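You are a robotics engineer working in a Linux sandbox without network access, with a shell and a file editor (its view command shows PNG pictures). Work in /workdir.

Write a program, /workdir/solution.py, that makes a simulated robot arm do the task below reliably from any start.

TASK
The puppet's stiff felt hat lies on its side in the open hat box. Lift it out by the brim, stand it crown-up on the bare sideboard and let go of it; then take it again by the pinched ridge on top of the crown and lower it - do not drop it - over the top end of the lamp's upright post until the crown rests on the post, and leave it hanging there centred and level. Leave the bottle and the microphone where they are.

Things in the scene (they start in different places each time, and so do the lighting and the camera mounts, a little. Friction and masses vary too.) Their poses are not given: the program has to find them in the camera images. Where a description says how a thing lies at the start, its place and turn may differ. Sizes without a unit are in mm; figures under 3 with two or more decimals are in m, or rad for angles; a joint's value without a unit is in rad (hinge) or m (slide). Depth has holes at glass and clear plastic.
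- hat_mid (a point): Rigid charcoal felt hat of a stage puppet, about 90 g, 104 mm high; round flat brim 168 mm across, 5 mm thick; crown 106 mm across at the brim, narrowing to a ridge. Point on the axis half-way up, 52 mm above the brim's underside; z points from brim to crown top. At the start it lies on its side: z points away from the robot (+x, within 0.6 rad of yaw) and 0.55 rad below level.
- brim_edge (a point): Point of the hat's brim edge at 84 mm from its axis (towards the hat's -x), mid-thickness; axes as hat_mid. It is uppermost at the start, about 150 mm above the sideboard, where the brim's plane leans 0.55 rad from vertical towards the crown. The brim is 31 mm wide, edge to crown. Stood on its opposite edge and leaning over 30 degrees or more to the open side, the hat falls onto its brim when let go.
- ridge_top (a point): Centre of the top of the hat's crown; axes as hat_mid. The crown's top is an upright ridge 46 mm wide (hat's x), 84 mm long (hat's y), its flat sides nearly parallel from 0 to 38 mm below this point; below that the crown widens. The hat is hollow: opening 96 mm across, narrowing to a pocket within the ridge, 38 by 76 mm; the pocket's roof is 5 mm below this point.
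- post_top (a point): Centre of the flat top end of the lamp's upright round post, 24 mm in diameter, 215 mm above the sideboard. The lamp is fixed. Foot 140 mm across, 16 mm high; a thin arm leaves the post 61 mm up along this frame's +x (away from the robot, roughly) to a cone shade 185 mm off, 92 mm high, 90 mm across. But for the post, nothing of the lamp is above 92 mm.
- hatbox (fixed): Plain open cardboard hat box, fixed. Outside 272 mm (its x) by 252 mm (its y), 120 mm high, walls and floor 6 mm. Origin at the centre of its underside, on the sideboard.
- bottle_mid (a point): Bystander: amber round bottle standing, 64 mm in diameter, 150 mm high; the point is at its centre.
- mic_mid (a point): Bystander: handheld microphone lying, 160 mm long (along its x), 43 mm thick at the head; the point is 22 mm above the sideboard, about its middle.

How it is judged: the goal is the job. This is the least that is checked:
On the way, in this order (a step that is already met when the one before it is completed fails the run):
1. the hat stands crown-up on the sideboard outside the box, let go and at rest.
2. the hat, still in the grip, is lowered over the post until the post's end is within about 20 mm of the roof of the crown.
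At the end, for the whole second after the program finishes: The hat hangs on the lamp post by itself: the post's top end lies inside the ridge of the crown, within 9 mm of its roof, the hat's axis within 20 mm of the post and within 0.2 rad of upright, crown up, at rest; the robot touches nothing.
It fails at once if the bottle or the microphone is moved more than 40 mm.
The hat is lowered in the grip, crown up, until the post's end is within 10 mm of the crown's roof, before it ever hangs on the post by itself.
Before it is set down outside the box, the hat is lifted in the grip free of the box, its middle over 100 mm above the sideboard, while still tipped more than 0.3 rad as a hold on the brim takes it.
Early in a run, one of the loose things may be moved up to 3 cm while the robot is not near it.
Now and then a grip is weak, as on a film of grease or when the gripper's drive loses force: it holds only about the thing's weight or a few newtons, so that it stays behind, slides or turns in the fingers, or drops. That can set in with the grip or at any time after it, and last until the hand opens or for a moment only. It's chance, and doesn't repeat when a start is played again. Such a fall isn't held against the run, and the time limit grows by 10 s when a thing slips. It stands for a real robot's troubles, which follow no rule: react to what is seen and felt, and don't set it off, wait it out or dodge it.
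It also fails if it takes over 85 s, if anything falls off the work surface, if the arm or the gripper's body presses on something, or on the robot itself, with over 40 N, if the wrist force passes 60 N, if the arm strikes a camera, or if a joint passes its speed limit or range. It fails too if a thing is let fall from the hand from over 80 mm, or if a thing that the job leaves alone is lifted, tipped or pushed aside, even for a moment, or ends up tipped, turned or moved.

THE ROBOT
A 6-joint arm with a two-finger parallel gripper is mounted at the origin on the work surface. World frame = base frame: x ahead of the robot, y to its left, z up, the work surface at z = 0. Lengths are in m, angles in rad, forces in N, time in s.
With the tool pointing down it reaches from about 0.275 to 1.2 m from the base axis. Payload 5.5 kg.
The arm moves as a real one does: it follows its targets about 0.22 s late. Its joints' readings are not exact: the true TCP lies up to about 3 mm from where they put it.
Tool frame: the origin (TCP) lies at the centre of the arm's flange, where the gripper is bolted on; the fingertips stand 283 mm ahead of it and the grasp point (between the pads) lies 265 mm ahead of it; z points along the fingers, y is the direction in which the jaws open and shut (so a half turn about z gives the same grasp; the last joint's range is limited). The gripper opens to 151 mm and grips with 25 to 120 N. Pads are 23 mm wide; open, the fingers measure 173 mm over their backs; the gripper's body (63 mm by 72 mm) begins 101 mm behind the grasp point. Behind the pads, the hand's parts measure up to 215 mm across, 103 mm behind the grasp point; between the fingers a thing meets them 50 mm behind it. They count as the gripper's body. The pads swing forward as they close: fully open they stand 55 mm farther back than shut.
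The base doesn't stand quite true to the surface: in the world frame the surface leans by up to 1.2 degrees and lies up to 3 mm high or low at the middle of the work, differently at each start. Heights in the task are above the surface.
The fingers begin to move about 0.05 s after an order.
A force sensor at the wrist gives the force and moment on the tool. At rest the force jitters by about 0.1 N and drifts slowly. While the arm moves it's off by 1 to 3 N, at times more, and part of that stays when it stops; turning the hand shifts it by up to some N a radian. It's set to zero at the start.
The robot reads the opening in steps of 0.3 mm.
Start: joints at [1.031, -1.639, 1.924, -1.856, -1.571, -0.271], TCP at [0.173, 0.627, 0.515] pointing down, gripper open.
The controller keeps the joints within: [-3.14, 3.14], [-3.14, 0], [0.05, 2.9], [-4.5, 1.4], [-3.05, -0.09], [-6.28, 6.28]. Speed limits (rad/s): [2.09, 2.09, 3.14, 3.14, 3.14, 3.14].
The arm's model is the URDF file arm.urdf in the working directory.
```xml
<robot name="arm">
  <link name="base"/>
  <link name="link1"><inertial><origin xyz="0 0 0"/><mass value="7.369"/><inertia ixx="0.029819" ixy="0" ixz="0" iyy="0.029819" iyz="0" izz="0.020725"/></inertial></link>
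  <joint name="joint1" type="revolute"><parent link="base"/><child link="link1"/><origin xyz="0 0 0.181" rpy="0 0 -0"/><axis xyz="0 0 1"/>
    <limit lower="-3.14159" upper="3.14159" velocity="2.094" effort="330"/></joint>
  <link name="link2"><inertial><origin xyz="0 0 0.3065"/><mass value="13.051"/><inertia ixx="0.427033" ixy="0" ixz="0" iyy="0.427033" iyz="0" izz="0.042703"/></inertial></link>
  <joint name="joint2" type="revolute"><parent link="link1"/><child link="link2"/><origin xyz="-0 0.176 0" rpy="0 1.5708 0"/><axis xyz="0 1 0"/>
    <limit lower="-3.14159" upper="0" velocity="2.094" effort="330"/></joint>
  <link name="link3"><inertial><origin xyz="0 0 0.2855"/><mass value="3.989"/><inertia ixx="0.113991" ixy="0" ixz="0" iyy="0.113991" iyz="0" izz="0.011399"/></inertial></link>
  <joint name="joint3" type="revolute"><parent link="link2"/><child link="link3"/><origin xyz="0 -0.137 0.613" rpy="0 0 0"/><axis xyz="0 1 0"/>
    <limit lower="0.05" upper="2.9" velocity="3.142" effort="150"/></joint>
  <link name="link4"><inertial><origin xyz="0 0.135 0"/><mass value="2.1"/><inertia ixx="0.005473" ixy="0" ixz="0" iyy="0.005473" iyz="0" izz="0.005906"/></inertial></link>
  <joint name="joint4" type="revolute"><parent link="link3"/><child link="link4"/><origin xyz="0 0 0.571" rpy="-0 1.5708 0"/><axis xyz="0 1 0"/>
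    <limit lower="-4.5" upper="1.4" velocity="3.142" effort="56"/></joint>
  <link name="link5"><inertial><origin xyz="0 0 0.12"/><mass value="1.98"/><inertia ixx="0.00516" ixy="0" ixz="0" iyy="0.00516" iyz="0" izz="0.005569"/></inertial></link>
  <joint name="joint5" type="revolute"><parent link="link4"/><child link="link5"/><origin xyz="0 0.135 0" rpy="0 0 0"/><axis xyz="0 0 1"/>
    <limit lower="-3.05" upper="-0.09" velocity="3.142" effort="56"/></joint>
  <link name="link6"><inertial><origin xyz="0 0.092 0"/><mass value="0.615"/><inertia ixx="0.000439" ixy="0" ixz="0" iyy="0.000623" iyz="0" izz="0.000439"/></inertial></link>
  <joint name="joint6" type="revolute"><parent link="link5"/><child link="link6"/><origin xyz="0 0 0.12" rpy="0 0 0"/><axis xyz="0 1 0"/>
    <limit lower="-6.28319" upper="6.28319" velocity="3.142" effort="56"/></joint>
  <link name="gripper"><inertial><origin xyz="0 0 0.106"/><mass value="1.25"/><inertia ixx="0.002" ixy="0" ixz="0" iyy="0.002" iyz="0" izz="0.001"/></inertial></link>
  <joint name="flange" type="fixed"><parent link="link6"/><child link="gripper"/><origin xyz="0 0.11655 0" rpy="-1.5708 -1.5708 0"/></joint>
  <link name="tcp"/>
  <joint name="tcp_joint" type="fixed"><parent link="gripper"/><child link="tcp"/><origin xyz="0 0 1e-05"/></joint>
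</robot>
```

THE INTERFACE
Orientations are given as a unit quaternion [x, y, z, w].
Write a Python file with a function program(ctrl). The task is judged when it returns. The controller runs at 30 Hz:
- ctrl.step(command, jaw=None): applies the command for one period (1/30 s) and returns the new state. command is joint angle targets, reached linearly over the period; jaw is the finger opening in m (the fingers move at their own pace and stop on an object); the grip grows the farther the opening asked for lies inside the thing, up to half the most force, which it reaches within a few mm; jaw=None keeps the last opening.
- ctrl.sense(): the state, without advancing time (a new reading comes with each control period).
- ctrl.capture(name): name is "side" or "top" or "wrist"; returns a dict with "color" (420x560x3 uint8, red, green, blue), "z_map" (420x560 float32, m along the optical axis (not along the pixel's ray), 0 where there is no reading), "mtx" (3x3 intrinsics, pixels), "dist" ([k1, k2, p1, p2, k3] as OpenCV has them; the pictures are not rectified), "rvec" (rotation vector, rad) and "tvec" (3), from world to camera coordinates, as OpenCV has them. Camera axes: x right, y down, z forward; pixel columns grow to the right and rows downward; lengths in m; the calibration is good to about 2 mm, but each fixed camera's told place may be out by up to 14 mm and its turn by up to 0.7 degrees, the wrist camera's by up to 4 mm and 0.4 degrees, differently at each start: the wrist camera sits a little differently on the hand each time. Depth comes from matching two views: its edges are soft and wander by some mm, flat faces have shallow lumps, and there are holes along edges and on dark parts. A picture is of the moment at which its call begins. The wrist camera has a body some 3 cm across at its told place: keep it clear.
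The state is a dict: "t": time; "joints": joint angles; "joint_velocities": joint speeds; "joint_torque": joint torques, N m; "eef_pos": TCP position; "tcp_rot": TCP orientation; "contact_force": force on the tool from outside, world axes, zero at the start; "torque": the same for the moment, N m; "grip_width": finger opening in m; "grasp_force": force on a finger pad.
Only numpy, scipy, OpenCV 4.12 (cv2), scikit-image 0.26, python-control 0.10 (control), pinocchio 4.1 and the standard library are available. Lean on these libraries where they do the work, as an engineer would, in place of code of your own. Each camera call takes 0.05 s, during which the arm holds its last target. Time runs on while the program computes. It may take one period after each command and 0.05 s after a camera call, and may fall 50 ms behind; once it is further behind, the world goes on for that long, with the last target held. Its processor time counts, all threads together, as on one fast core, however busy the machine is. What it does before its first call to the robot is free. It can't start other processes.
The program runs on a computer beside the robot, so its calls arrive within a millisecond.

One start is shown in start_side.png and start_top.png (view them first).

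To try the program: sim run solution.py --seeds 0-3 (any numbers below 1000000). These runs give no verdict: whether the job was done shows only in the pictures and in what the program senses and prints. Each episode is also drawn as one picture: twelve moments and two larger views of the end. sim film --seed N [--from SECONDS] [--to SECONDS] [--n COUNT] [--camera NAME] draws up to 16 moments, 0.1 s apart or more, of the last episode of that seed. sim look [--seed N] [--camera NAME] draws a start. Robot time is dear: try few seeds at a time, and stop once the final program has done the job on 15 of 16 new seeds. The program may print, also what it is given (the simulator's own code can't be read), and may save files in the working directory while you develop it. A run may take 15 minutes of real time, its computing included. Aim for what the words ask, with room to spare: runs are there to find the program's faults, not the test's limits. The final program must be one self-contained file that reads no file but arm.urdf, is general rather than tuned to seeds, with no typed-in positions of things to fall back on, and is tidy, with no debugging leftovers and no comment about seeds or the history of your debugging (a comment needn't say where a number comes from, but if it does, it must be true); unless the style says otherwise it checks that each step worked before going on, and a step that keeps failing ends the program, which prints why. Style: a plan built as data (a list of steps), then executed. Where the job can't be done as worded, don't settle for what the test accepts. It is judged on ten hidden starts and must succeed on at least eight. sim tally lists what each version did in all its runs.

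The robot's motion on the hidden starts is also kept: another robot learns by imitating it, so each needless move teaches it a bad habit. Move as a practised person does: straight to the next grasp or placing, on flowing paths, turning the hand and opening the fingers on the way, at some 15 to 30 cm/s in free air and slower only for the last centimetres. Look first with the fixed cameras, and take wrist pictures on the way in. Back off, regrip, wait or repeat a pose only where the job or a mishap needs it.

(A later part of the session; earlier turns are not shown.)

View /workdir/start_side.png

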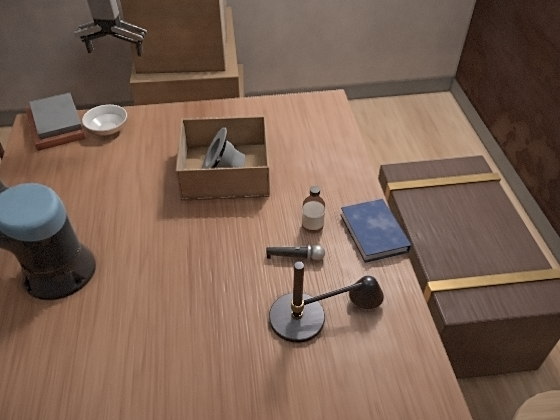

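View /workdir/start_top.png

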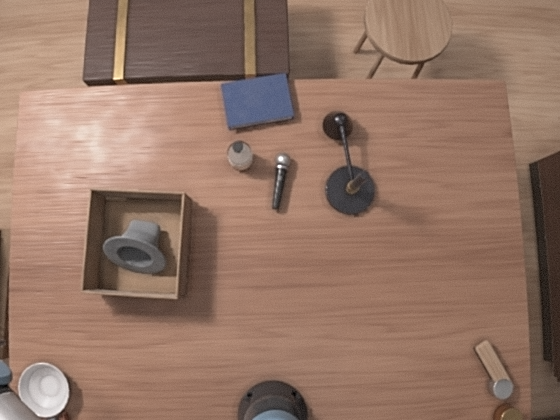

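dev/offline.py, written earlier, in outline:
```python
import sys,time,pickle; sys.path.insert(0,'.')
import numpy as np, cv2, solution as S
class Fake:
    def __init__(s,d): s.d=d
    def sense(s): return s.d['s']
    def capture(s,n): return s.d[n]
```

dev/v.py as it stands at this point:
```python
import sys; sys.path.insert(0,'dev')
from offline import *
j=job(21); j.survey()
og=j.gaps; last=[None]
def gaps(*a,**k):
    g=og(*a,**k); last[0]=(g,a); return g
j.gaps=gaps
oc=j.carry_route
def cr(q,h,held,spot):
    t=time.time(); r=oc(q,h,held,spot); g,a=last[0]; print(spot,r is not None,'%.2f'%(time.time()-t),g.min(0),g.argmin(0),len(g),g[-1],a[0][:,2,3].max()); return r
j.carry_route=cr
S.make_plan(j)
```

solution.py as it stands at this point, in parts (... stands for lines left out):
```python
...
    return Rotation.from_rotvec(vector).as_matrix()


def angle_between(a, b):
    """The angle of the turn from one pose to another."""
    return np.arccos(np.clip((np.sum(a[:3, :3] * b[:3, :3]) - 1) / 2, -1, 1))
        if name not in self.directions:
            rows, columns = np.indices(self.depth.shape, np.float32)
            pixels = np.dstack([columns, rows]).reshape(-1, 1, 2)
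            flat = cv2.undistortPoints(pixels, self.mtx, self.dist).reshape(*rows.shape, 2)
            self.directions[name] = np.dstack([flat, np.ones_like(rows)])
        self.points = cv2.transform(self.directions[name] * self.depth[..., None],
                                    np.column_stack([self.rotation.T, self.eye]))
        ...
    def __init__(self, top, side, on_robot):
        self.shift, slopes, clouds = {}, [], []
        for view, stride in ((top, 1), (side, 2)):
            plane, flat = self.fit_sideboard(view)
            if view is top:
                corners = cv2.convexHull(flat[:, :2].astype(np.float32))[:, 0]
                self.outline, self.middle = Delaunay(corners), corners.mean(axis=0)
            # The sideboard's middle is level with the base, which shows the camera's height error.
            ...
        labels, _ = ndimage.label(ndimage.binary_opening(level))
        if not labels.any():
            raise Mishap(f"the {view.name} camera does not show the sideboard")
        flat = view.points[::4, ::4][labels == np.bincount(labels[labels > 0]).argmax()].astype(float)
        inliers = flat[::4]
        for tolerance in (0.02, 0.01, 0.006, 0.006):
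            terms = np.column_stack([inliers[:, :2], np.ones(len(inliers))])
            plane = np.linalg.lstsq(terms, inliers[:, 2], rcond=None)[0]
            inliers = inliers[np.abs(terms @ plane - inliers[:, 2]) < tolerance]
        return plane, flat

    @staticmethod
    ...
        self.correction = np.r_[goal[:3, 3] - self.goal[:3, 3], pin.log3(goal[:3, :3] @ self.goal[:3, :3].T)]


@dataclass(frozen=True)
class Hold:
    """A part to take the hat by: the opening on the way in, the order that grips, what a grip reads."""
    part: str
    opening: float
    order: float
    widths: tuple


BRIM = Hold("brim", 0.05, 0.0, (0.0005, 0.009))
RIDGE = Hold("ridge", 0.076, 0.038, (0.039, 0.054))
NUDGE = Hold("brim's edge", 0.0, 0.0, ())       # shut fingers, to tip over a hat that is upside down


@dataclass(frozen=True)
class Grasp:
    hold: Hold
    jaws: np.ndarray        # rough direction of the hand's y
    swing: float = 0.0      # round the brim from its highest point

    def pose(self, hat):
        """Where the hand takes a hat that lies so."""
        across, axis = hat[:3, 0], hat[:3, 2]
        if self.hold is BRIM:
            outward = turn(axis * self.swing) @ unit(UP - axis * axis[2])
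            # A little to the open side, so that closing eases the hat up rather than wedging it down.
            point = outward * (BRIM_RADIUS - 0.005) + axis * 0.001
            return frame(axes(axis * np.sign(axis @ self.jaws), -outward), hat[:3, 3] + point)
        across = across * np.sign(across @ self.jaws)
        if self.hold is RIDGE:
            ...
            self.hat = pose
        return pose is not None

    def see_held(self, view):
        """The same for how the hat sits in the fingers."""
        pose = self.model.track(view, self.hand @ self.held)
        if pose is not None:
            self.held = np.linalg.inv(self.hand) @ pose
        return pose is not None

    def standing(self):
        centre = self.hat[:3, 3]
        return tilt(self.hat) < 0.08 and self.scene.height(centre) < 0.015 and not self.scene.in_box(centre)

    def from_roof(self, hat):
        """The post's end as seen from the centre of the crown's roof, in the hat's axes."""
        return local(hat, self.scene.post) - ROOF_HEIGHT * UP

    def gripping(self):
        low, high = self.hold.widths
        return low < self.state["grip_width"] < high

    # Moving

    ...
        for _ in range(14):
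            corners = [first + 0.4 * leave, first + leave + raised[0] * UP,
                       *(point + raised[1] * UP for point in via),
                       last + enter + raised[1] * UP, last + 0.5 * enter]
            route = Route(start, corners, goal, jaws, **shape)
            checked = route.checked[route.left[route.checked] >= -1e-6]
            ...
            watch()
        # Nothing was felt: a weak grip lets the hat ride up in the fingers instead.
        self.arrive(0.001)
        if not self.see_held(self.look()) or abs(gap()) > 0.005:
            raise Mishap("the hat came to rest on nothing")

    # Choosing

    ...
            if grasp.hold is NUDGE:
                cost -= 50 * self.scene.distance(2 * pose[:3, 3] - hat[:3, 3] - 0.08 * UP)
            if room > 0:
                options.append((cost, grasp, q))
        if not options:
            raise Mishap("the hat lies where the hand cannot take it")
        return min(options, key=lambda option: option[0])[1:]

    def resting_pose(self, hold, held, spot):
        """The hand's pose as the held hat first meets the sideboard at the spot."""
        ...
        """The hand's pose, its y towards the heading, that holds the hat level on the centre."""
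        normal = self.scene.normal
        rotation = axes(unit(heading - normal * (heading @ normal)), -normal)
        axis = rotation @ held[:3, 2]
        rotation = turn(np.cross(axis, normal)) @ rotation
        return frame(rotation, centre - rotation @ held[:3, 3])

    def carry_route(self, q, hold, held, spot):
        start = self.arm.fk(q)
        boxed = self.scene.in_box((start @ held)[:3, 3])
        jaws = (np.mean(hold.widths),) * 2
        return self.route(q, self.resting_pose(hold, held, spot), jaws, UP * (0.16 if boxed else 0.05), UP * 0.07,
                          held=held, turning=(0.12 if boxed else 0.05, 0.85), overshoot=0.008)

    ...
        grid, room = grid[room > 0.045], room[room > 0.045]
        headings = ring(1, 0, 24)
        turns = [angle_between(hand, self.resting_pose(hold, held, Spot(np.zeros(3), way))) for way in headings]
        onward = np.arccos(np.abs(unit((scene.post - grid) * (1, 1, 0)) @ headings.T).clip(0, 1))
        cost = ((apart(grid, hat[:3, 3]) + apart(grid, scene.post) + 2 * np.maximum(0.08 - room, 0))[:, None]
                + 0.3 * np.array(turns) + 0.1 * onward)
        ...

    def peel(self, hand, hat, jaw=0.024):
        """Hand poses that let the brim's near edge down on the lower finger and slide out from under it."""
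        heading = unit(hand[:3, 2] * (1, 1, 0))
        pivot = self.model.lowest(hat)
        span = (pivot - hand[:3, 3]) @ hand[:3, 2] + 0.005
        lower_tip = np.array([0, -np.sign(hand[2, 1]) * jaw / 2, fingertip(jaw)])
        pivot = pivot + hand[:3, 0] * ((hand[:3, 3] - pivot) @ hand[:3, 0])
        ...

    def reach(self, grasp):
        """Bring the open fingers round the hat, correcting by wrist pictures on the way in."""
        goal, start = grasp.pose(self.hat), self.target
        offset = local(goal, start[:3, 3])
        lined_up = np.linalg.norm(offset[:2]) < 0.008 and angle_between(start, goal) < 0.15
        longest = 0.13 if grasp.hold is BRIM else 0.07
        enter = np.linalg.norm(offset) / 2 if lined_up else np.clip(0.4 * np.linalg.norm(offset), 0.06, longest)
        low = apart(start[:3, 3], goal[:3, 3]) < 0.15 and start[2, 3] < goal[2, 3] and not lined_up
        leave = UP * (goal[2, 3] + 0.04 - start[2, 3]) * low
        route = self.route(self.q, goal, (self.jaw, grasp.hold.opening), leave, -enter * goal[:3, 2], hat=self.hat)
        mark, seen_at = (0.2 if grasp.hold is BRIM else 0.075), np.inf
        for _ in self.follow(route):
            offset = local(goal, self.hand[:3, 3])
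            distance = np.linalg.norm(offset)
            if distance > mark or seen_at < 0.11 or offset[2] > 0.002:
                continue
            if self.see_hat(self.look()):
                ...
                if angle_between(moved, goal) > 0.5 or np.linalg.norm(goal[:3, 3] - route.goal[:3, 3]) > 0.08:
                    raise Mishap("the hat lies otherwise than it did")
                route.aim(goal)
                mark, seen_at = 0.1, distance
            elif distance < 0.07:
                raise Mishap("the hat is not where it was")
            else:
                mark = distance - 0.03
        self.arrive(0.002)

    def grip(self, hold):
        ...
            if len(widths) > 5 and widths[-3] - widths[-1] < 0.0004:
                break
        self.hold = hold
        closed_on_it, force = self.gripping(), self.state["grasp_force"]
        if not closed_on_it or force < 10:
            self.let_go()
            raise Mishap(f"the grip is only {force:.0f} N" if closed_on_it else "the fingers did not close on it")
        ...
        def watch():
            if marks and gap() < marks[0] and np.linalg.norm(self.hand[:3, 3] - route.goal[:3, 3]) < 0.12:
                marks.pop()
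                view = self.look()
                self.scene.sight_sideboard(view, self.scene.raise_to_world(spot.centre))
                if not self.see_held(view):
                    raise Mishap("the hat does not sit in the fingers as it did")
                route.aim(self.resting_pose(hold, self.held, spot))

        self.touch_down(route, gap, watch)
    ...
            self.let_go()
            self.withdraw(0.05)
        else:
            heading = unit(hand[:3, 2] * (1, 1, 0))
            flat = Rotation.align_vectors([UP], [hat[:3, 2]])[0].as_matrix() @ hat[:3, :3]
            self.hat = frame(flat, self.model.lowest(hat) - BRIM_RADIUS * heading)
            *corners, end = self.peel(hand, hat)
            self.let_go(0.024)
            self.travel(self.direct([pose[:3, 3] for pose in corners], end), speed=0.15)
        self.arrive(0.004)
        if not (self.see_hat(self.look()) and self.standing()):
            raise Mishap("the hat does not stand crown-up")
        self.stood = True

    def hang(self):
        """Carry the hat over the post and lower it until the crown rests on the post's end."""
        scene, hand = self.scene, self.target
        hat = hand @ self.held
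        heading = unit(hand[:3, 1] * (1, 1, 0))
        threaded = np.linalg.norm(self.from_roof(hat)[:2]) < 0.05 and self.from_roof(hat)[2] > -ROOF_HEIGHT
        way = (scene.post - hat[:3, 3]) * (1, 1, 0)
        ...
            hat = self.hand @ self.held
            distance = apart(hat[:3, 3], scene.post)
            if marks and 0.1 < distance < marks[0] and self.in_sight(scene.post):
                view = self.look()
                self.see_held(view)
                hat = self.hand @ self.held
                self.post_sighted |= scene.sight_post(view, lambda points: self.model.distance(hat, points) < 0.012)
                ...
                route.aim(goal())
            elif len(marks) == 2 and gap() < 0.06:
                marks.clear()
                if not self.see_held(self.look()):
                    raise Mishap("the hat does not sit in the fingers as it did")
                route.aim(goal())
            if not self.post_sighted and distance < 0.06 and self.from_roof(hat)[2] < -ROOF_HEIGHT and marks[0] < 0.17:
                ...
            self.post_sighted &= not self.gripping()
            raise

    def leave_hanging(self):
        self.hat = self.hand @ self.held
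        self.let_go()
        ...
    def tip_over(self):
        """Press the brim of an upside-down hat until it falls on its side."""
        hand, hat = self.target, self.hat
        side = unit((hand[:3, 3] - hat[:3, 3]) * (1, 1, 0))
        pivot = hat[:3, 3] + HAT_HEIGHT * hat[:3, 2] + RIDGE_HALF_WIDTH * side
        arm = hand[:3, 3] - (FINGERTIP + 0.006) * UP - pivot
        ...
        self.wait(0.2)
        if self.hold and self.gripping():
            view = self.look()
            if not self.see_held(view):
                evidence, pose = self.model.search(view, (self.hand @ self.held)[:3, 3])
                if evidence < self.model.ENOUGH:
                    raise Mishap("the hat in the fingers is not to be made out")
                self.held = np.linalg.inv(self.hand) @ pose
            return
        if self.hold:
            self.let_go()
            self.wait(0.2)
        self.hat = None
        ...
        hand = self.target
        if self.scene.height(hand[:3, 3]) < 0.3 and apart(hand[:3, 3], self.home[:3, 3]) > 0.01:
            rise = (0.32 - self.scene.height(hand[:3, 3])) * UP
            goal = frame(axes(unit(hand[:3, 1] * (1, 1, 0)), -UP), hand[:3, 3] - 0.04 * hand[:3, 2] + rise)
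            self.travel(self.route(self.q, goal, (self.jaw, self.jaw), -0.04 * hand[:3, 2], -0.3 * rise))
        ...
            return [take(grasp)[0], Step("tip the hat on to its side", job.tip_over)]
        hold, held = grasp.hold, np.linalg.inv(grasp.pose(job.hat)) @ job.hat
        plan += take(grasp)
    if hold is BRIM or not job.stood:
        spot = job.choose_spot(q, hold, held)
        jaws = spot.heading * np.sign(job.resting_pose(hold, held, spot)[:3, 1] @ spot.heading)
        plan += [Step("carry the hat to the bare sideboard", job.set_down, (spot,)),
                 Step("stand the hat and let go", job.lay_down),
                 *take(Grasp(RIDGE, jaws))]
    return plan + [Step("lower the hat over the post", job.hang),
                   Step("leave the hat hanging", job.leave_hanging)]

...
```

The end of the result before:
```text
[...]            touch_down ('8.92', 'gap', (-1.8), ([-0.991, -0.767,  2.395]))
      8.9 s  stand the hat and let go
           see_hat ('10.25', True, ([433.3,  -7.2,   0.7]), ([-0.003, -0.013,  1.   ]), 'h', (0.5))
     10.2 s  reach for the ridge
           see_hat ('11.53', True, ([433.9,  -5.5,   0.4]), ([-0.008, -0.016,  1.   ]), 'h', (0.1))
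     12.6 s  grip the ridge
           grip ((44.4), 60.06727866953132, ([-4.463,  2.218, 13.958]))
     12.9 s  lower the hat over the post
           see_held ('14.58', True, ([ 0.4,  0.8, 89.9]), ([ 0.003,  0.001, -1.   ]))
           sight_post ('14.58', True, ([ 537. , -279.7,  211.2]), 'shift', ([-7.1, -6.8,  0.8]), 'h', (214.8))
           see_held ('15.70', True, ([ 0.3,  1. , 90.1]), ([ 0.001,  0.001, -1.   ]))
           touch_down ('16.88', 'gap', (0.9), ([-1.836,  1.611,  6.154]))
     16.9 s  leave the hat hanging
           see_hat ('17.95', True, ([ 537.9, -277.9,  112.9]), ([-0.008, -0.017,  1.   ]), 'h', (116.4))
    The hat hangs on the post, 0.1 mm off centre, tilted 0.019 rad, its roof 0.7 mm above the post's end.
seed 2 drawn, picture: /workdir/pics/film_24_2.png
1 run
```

View /workdir/pics/film_24_2.png

```bash
cd /workdir; cat > dev/plot.py <<'E'
import sys,pickle; sys.path.insert(0,'.')
import numpy as np, cv2
from scipy.spatial.transform import Rotation as Rot
import matplotlib; matplotlib.use('Agg'); import matplotlib.pyplot as plt
log,pics=pickle.load(open(f'data/r{sys.argv[1]}.pkl','rb'))
S=[l[2] for l in log]; g=lambda k:np.array([s[k] for s in S]); t=g('t'); R=Rot.from_quat(g('tcp_rot')); P=g('eef_pos'); G=P+R.apply([0,0,.265])
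fig,ax=plt.subplots(5,1,figsize=(20,13),sharex=True)
ax[0].plot(t,G); sp=lambda X:np.linalg.norm(np.diff(X,axis=0),axis=1)/np.diff(t)
ax[1].plot(t[1:],sp(G),t[1:],sp(P),t[1:],(R[1:]*R[:-1].inv()).magnitude()/np.diff(t)/4)
for p in pics: ax[1].axvline(p[1]['t'],c='k',lw=.5)
ax[2].plot(t,g('contact_force')); ax[3].plot(t,g('grip_width')); ax[4].plot(t,np.minimum(g('grasp_force'),5))
for a in ax:a.grid()
plt.tight_layout();plt.savefig('dev/b.png',dpi=85)
ims=[]
for n,s,c in pics[3:19]:
    im=c['color'][...,::-1].copy(); cv2.putText(im,'%s %.1f'%(n,s['t']),(5,20),0,.7,(0,255,255),2); ims.append(im)
while len(ims)%4: ims.append(ims[0]*0)
cv2.imwrite('dev/a.png',cv2.resize(np.vstack([np.hstack(ims[i:i+4]) for i in range(0,len(ims),4)]),None,fx=.7,fy=.7))
E
python3 dev/plot.py 2
```

View /workdir/dev/b.png

View /workdir/dev/a.png

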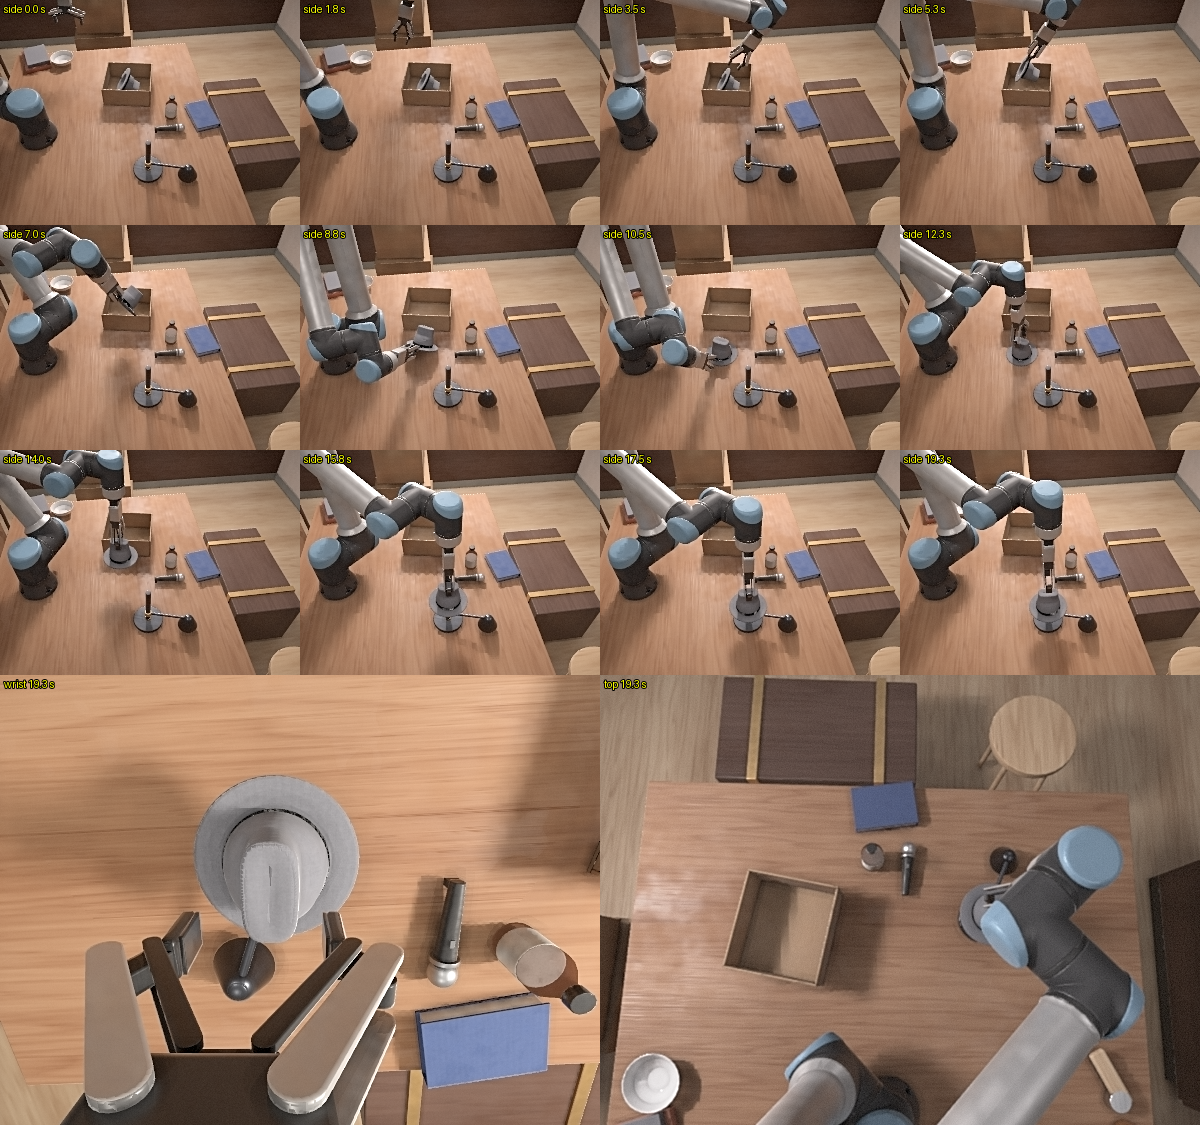

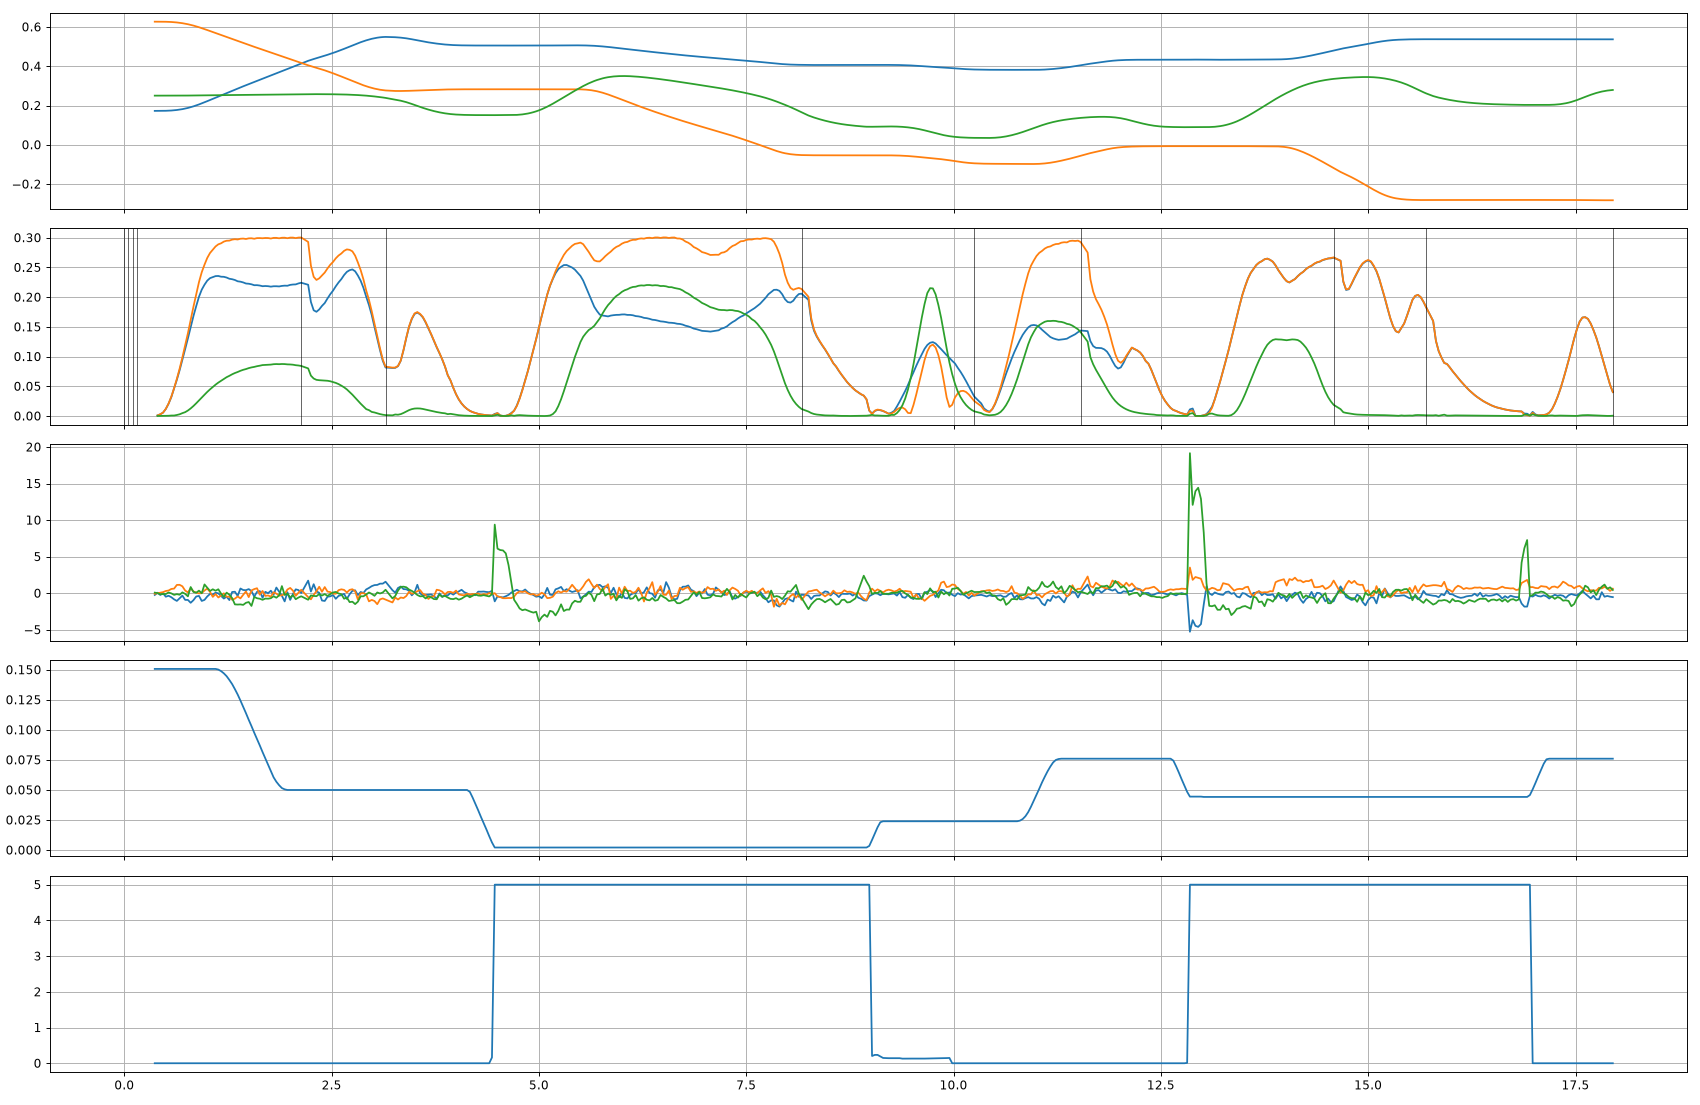

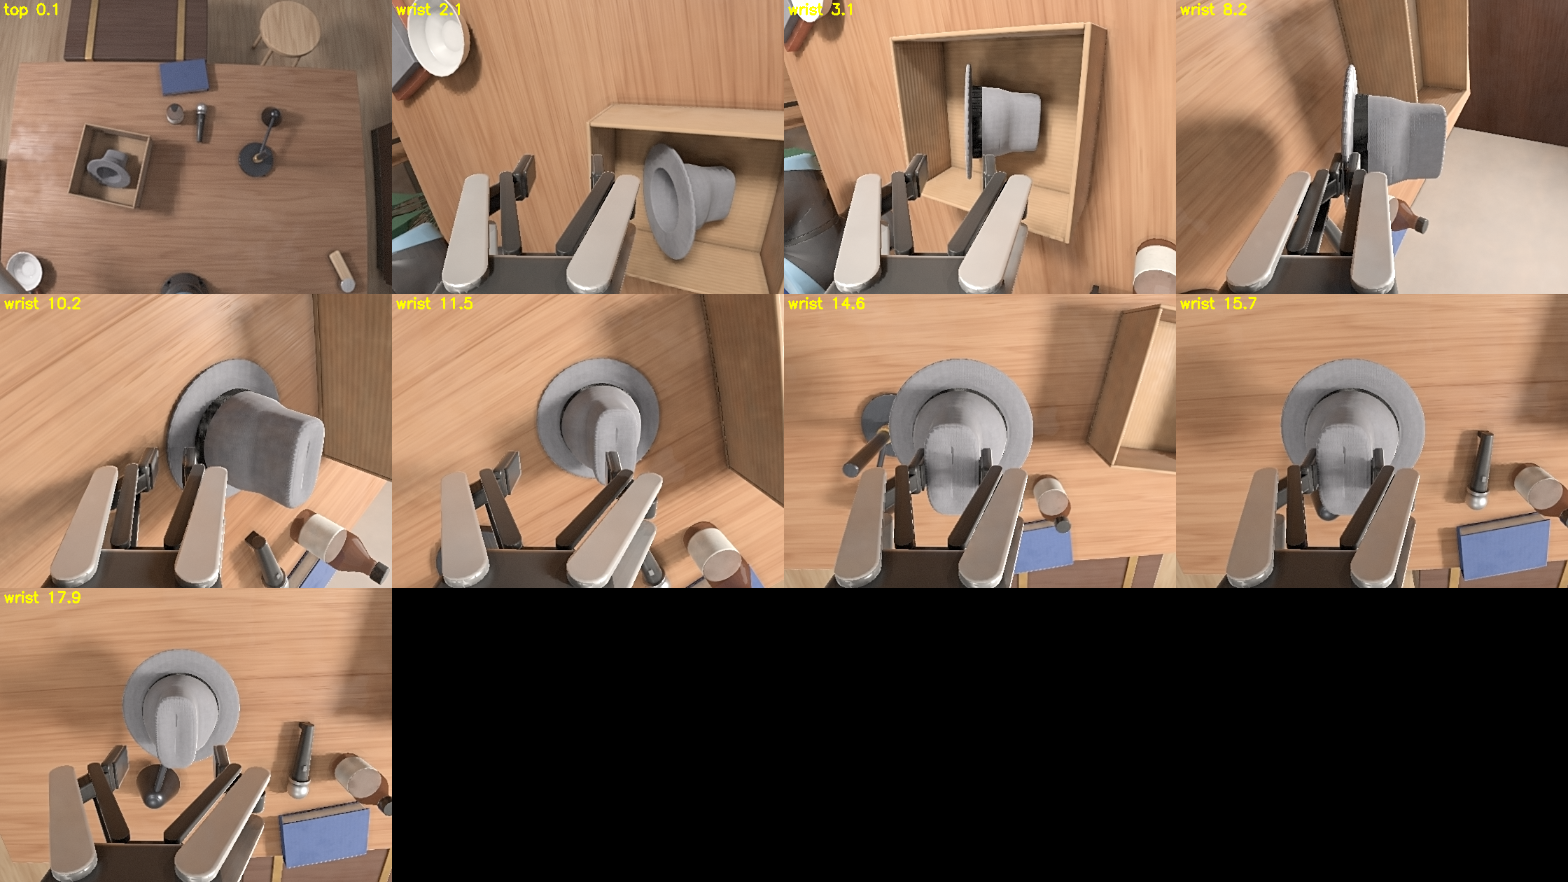

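```bash
cd /workdir; python3 - <<'E'
s=open('solution.py').read()
def rep(a,b):
    global s
    assert s.count(a)==1,(s.count(a),a); s=s.replace(a,b)
def between(a,b,new):
    global s
    i=s.index(a); k=s.index(b,i); s=s[:i]+new+s[k:]
rep('''def angle_between''','''def turn_onto(a, b):
    """The least turn that takes one direction to another."""
    return Rotation.align_vectors([b], [a])[0].as_matrix()


def flat(v):
    """The horizontal direction of a vector."""
    return unit(v * (1, 1, 0))


def angle_between''')
rep("            flat = cv2.undistortPoints","            plain = cv2.undistortPoints"); rep("np.dstack([flat, np.ones_like(rows)])","np.dstack([plain, np.ones_like(rows)])")
rep("plane, flat = self.fit","plane, surface = self.fit"); rep("cv2.convexHull(flat[","cv2.convexHull(surface[")
rep("        flat = view.points[::4","        surface = view.points[::4"); rep("inliers = flat[::4]","inliers = surface[::4]"); rep("return plane, flat","return plane, surface")
rep('''            flat = Rotation.align_vectors([UP], [hat[:3, 2]])[0].as_matrix() @ hat[:3, :3]
            self.hat = frame(flat, self.model.lowest(hat) - BRIM_RADIUS * heading)
''','''            centre = self.model.lowest(hat) - BRIM_RADIUS * flat(hand[:3, 2])
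            self.hat = frame(turn_onto(hat[:3, 2], UP) @ hat[:3, :3], centre)
''')
rep('''        else:
            heading = unit(hand[:3, 2] * (1, 1, 0))
''','''        else:
''')
rep('''        axis = rotation @ held[:3, 2]
        rotation = turn(np.cross(axis, normal)) @ rotation
''','''        rotation = turn_onto(rotation @ held[:3, 2], normal) @ rotation
''')
rep('''        low, high = self.hold.widths
        return low < self.state["grip_width"] < high
''','''        force = self.state["grasp_force"]
        return force > 5 or (force > 0.05 and self.state["grip_width"] > self.hold.order + 0.0005)
''')
between('@dataclass(frozen=True)\nclass Hold','@dataclass(frozen=True)\nclass Grasp','''@dataclass(frozen=True)
class Hold:
    """A part to take the hat by: its width, the opening on the way in and the order that grips."""
    part: str
    width: float
    opening: float
    order: float


BRIM = Hold("brim", BRIM_THICKNESS, 0.05, 0.0)
RIDGE = Hold("ridge", 2 * RIDGE_HALF_WIDTH, 0.076, 0.038)
NUDGE = Hold("brim's edge", 0.0, 0.0, 0.0)      # shut fingers, to tip over a hat that is upside down


''')
rep('''        jaws = (np.mean(hold.widths),) * 2
''','''        jaws = (hold.width, hold.width)
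''')
rep('''        closed_on_it, force = self.gripping(), self.state["grasp_force"]
''','''        force = self.state["grasp_force"]
        closed_on_it = self.gripping() and abs(widths[-1] - hold.width) < 0.008
''')
rep("last + 0.5 * enter]","last + 0.4 * enter]")
rep('''        return min(options, key=lambda option: option[0])[1:]
''','')
rep('''        if not options:
            raise Mishap("the hat lies where the hand cannot take it")
''','''        for _, grasp in sorted(options, key=lambda option: option[0]):
            route = self.reach_route(grasp)
            if route:
                return grasp, route.joints[-1]
        raise Mishap("the hat lies where the hand cannot take it")

    def reach_route(self, grasp):
        goal, start = grasp.pose(self.hat), self.target
        offset = local(goal, start[:3, 3])
        leave, enter = 0 * UP, np.linalg.norm(offset) / 2
        if np.linalg.norm(offset[:2]) > 0.008 or angle_between(start, goal) > 0.15:
            enter = np.clip(0.4 * np.linalg.norm(offset), 0.06, 0.09)
            if apart(start[:3, 3], goal[:3, 3]) < 0.15 and start[2, 3] < goal[2, 3]:
                leave = UP * (goal[2, 3] + 0.04 - start[2, 3])
        return self.route(self.q, goal, (self.jaw, grasp.hold.opening), leave, -enter * goal[:3, 2], hat=self.hat)
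''')
rep("options.append((cost, grasp, q))","options.append((cost, grasp))")
between('        goal, start = grasp.pose(self.hat), self.target\n        offset = local(goal, start[:3, 3])\n        lined_up','        mark, seen_at','''        route, goal = self.reach_route(grasp), grasp.pose(self.hat)
''')
rep('''            if distance > mark or seen_at < 0.11 or offset[2] > 0.002:''','''            if distance > mark or seen_at < 0.11:''')
rep('''            offset = local(goal, self.hand[:3, 3])
            distance = np.linalg.norm(offset)
''','''            distance = np.linalg.norm(goal[:3, 3] - self.hand[:3, 3])
''')
rep("self.arrive(0.002)","self.arrive(0.004)")
rep('''    def see_held(self, view):
        """The same for how the hat sits in the fingers."""
        pose = self.model.track(view, self.hand @ self.held)
        if pose is not None:
            self.held = np.linalg.inv(self.hand) @ pose
        return pose is not None
''','''    def see_held(self, view):
        """Update how the hat sits in the fingers from a wrist picture."""
        expected = self.hand @ self.held
        pose = self.model.track(view, expected)
        if pose is None:
            evidence, pose = self.model.search(view, expected[:3, 3])
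            if evidence < self.model.ENOUGH:
                raise Mishap("the hat is not to be made out in the fingers")
        self.held = np.linalg.inv(self.hand) @ pose
        if np.linalg.norm(pose[:3, 3] - expected[:3, 3]) > 0.04:
            raise Mishap("the hat has shifted far in the fingers")
''')
rep('''        if not self.see_held(self.look()) or abs(gap()) > 0.005:
''','''        self.see_held(self.look())
        if abs(gap()) > 0.005:
''')
rep('''                if not self.see_held(view):
                    raise Mishap("the hat does not sit in the fingers as it did")
                route.aim(self.resting''','''                self.see_held(view)
                route.aim(self.resting''')
between('            view = self.look()\n            if not self.see_held(view):\n                evidence','        if self.hold:\n            self.let_go()','''            self.see_held(self.look())
            return
''')
rep('''    def gripping(self):''','''    def over_post(self, hat):
        """Whether the post's end is inside the crown."""
        offset = self.from_roof(hat)
        return np.linalg.norm(offset[:2]) < 0.05 and -ROOF_HEIGHT < offset[2] < 0.02

    def gripping(self):''')
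between('    def hang(self):','    def leave_hanging','''    def draw_back(self):
        """Take the hat from close by the post to where the wrist camera can see the post again."""
        hat, heading = self.target @ self.held, flat(self.target[:3, 1])
        leave = hat[:3, 2] * (ROOF_HEIGHT + 0.04) if self.over_post(hat) else 0.05 * UP
        aside = heading * (0.22 if heading @ (hat[:3, 3] - self.scene.post) > 0 else -0.22)
        goal = self.level_pose(self.held, heading, self.scene.post + aside + 0.04 * UP)
        self.travel(self.route(self.q, goal, (self.jaw, self.jaw), leave, 0 * UP, held=self.held), arrival=CRUISE)

    def hang(self):
        """Carry the hat over the post and lower it until the crown rests on the post's end."""
        scene, hand = self.scene, self.target
        hat, heading = hand @ self.held, flat(hand[:3, 1])
        way = flat(scene.post - hat[:3, 3])
        if not self.post_sighted:
            # The wrist camera sees past the brim along the jaws' line, best on its own side of it.
            side = 1 if heading @ way > 0 else -1
            bearing = np.arctan2(way @ flat(hand[:3, 0]), side * way @ heading)
            heading = turn(UP * side * (bearing - np.clip(bearing, -0.45 if side > 0 else 0.0, 0.6))) @ heading
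        post_mark, hat_mark = 0.17, 0.06

        def goal():
            return self.level_pose(self.held, heading, scene.post - ROOF_HEIGHT * scene.normal)

        def gap():
            offset = self.from_roof(self.hand @ self.held)
            return -offset[2] if np.linalg.norm(offset[:2]) < 0.03 else np.inf

        def watch():
            nonlocal post_mark, hat_mark
            distance = apart((self.hand @ self.held)[:3, 3], scene.post)
            if 0.1 < distance < post_mark and self.in_sight(scene.post):
                view = self.look()
                self.see_held(view)
                hat = self.hand @ self.held
                self.post_sighted |= scene.sight_post(view, lambda points: self.model.distance(hat, points) < 0.012)
                post_mark = 0 if self.post_sighted else distance - 0.015
                route.aim(goal())
            elif distance <= 0.1 and not self.post_sighted:
                raise Mishap("the wrist camera did not get sight of the post")
            elif gap() < hat_mark:
                hat_mark = -np.inf
                self.see_held(self.look())
                route.aim(goal())

        end, enter = goal()[:3, 3], scene.normal * (ROOF_HEIGHT + 0.035)
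        if self.over_post(hat):
            route = self.direct([hand[:3, 3] + 0.03 * hat[:3, 2], end + 0.03 * UP], goal(), overshoot=0.006)
        else:
            before_post = end + enter - way * min(0.16, apart(hat[:3, 3], scene.post))
            route = self.route(self.q, goal(), (self.jaw, self.jaw), 0.05 * UP, enter, [before_post], self.held,
                               turning=(0.02, 0.45), overshoot=0.006)
        try:
            self.touch_down(route, gap, watch)
        except Mishap:
            if self.gripping() and self.over_post(self.hand @ self.held):
                self.post_sighted = False       # it may not be where it seemed
            raise

''')
rep('''    if hold is BRIM or not job.stood:
''','''    if hold is BRIM or not job.stood:
''')
rep('''    return plan + [Step("lower''','''    elif not job.post_sighted and apart((job.arm.fk(q) @ held)[:3, 3], job.scene.post) < 0.2:
        plan.append(Step("draw back from the post", job.draw_back))
    return plan + [Step("lower''')
s=s.replace("unit(hand[:3, 2] * (1, 1, 0))","flat(hand[:3, 2])").replace("unit(hand[:3, 1] * (1, 1, 0))","flat(hand[:3, 1])").replace("unit((hand[:3, 3] - hat[:3, 3]) * (1, 1, 0))","flat(hand[:3, 3] - hat[:3, 3])").replace("unit((scene.post - grid) * (1, 1, 0))","flat(scene.post - grid)")
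open('solution.py','w').write(s)
E
cat > dev/v.py <<'E'
# convergence of tracking from poor guesses, on recorded wrist pictures
import sys; sys.path.insert(0,'dev')
from offline import *
from scipy.spatial.transform import Rotation as Rot
log,pics=pickle.load(open('data/r2.pkl','rb')); j=job(2); j.survey(); rng=np.random.default_rng(0)
for n,s,c in pics[4:]:
    j.ctrl=Fake({'s':s,n:c}); t=time.time(); v=j.look(n); t1=time.time(); T=j.find_hat([v]); t2=time.time()
    if T is None: print(s['t'],'none'); continue
    T=M.track(v,T); res=[]
    for k in range(30):
        a=rng.uniform(0,7); G=T.copy(); G[:3,3]+=.045*np.array([np.cos(a),np.sin(a),rng.uniform(-.15,.15)]); G[:3,:3]=Rot.from_rotvec(rng.normal(0,.06,3)).as_matrix()@G[:3,:3]
        t3=time.time(); P=M.track(v,G); t4=time.time(); res.append(-1 if P is None else 1000*np.linalg.norm(P[:3,3]-T[:3,3]))
    print('%.1f'%s['t'],T[:3,3],T[:3,2],'ev %.4f'%M.evidence(T,v),'%.3f %.3f %.3f'%(t1-t,t2-t1,t4-t3),np.round(res).astype(int))
E
OMP_NUM_THREADS=1 python3 dev/v.py
```

```text
2.1 [0.462 0.291 0.084] [ 0.839 -0.185 -0.512] ev 0.0120 0.008 0.070 0.011 [0 0 0 0 0 0 0 0 0 0 0 0 0 0 0 0 0 0 0 0 0 0 0 0 0 0 0 0 0 0]
3.15 none
8.2 [0.439 0.004 0.119] [0.291 0.492 0.82 ] ev 0.0066 0.008 0.063 0.011 [-1 -1  1  0  0 -1 -1 -1  0  0  0  0 -1  0  2 -1  0  0  0  0 -1 -1  0 -1 -1  0 -1  0  0 -1]
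10.2 [ 0.433 -0.007  0.001] [-0.003 -0.013  1.   ] ev 0.0112 0.009 0.080 0.010 [0 0 0 0 0 0 0 0 0 0 0 0 0 0 0 0 0 0 0 0 0 0 0 0 0 0 0 0 0 0]
11.5 [ 0.434 -0.006  0.   ] [-0.008 -0.016  1.   ] ev 0.0140 0.008 0.069 0.010 [0 0 0 0 0 0 0 0 0 0 0 0 0 0 0 0 0 0 0 0 0 0 0 0 0 0 0 0 0 0]
14.6 [ 0.481 -0.116  0.246] [-0.013 -0.017  1.   ] ev 0.0114 0.008 0.074 0.012 [0 0 0 0 0 0 0 0 0 0 0 0 0 0 0 0 0 0 0 0 0 0 0 0 0 0 0 0 0 0]
15.7 [ 0.538 -0.279  0.171] [-0.008 -0.018  1.   ] ev 0.0113 0.009 0.083 0.010 [0 0 0 0 0 0 0 0 0 0 0 0 0 0 0 0 0 0 0 0 0 0 0 0 0 0 0 0 0 0]
17.9 [ 0.538 -0.278  0.113] [-0.008 -0.017  1.   ] ev 0.0129 0.008 0.072 0.010 [0 0 0 0 0 0 0 0 0 0 0 0 0 0 0 0 0 0 0 0 0 0 0 0 0 0 0 0 0 0]
```

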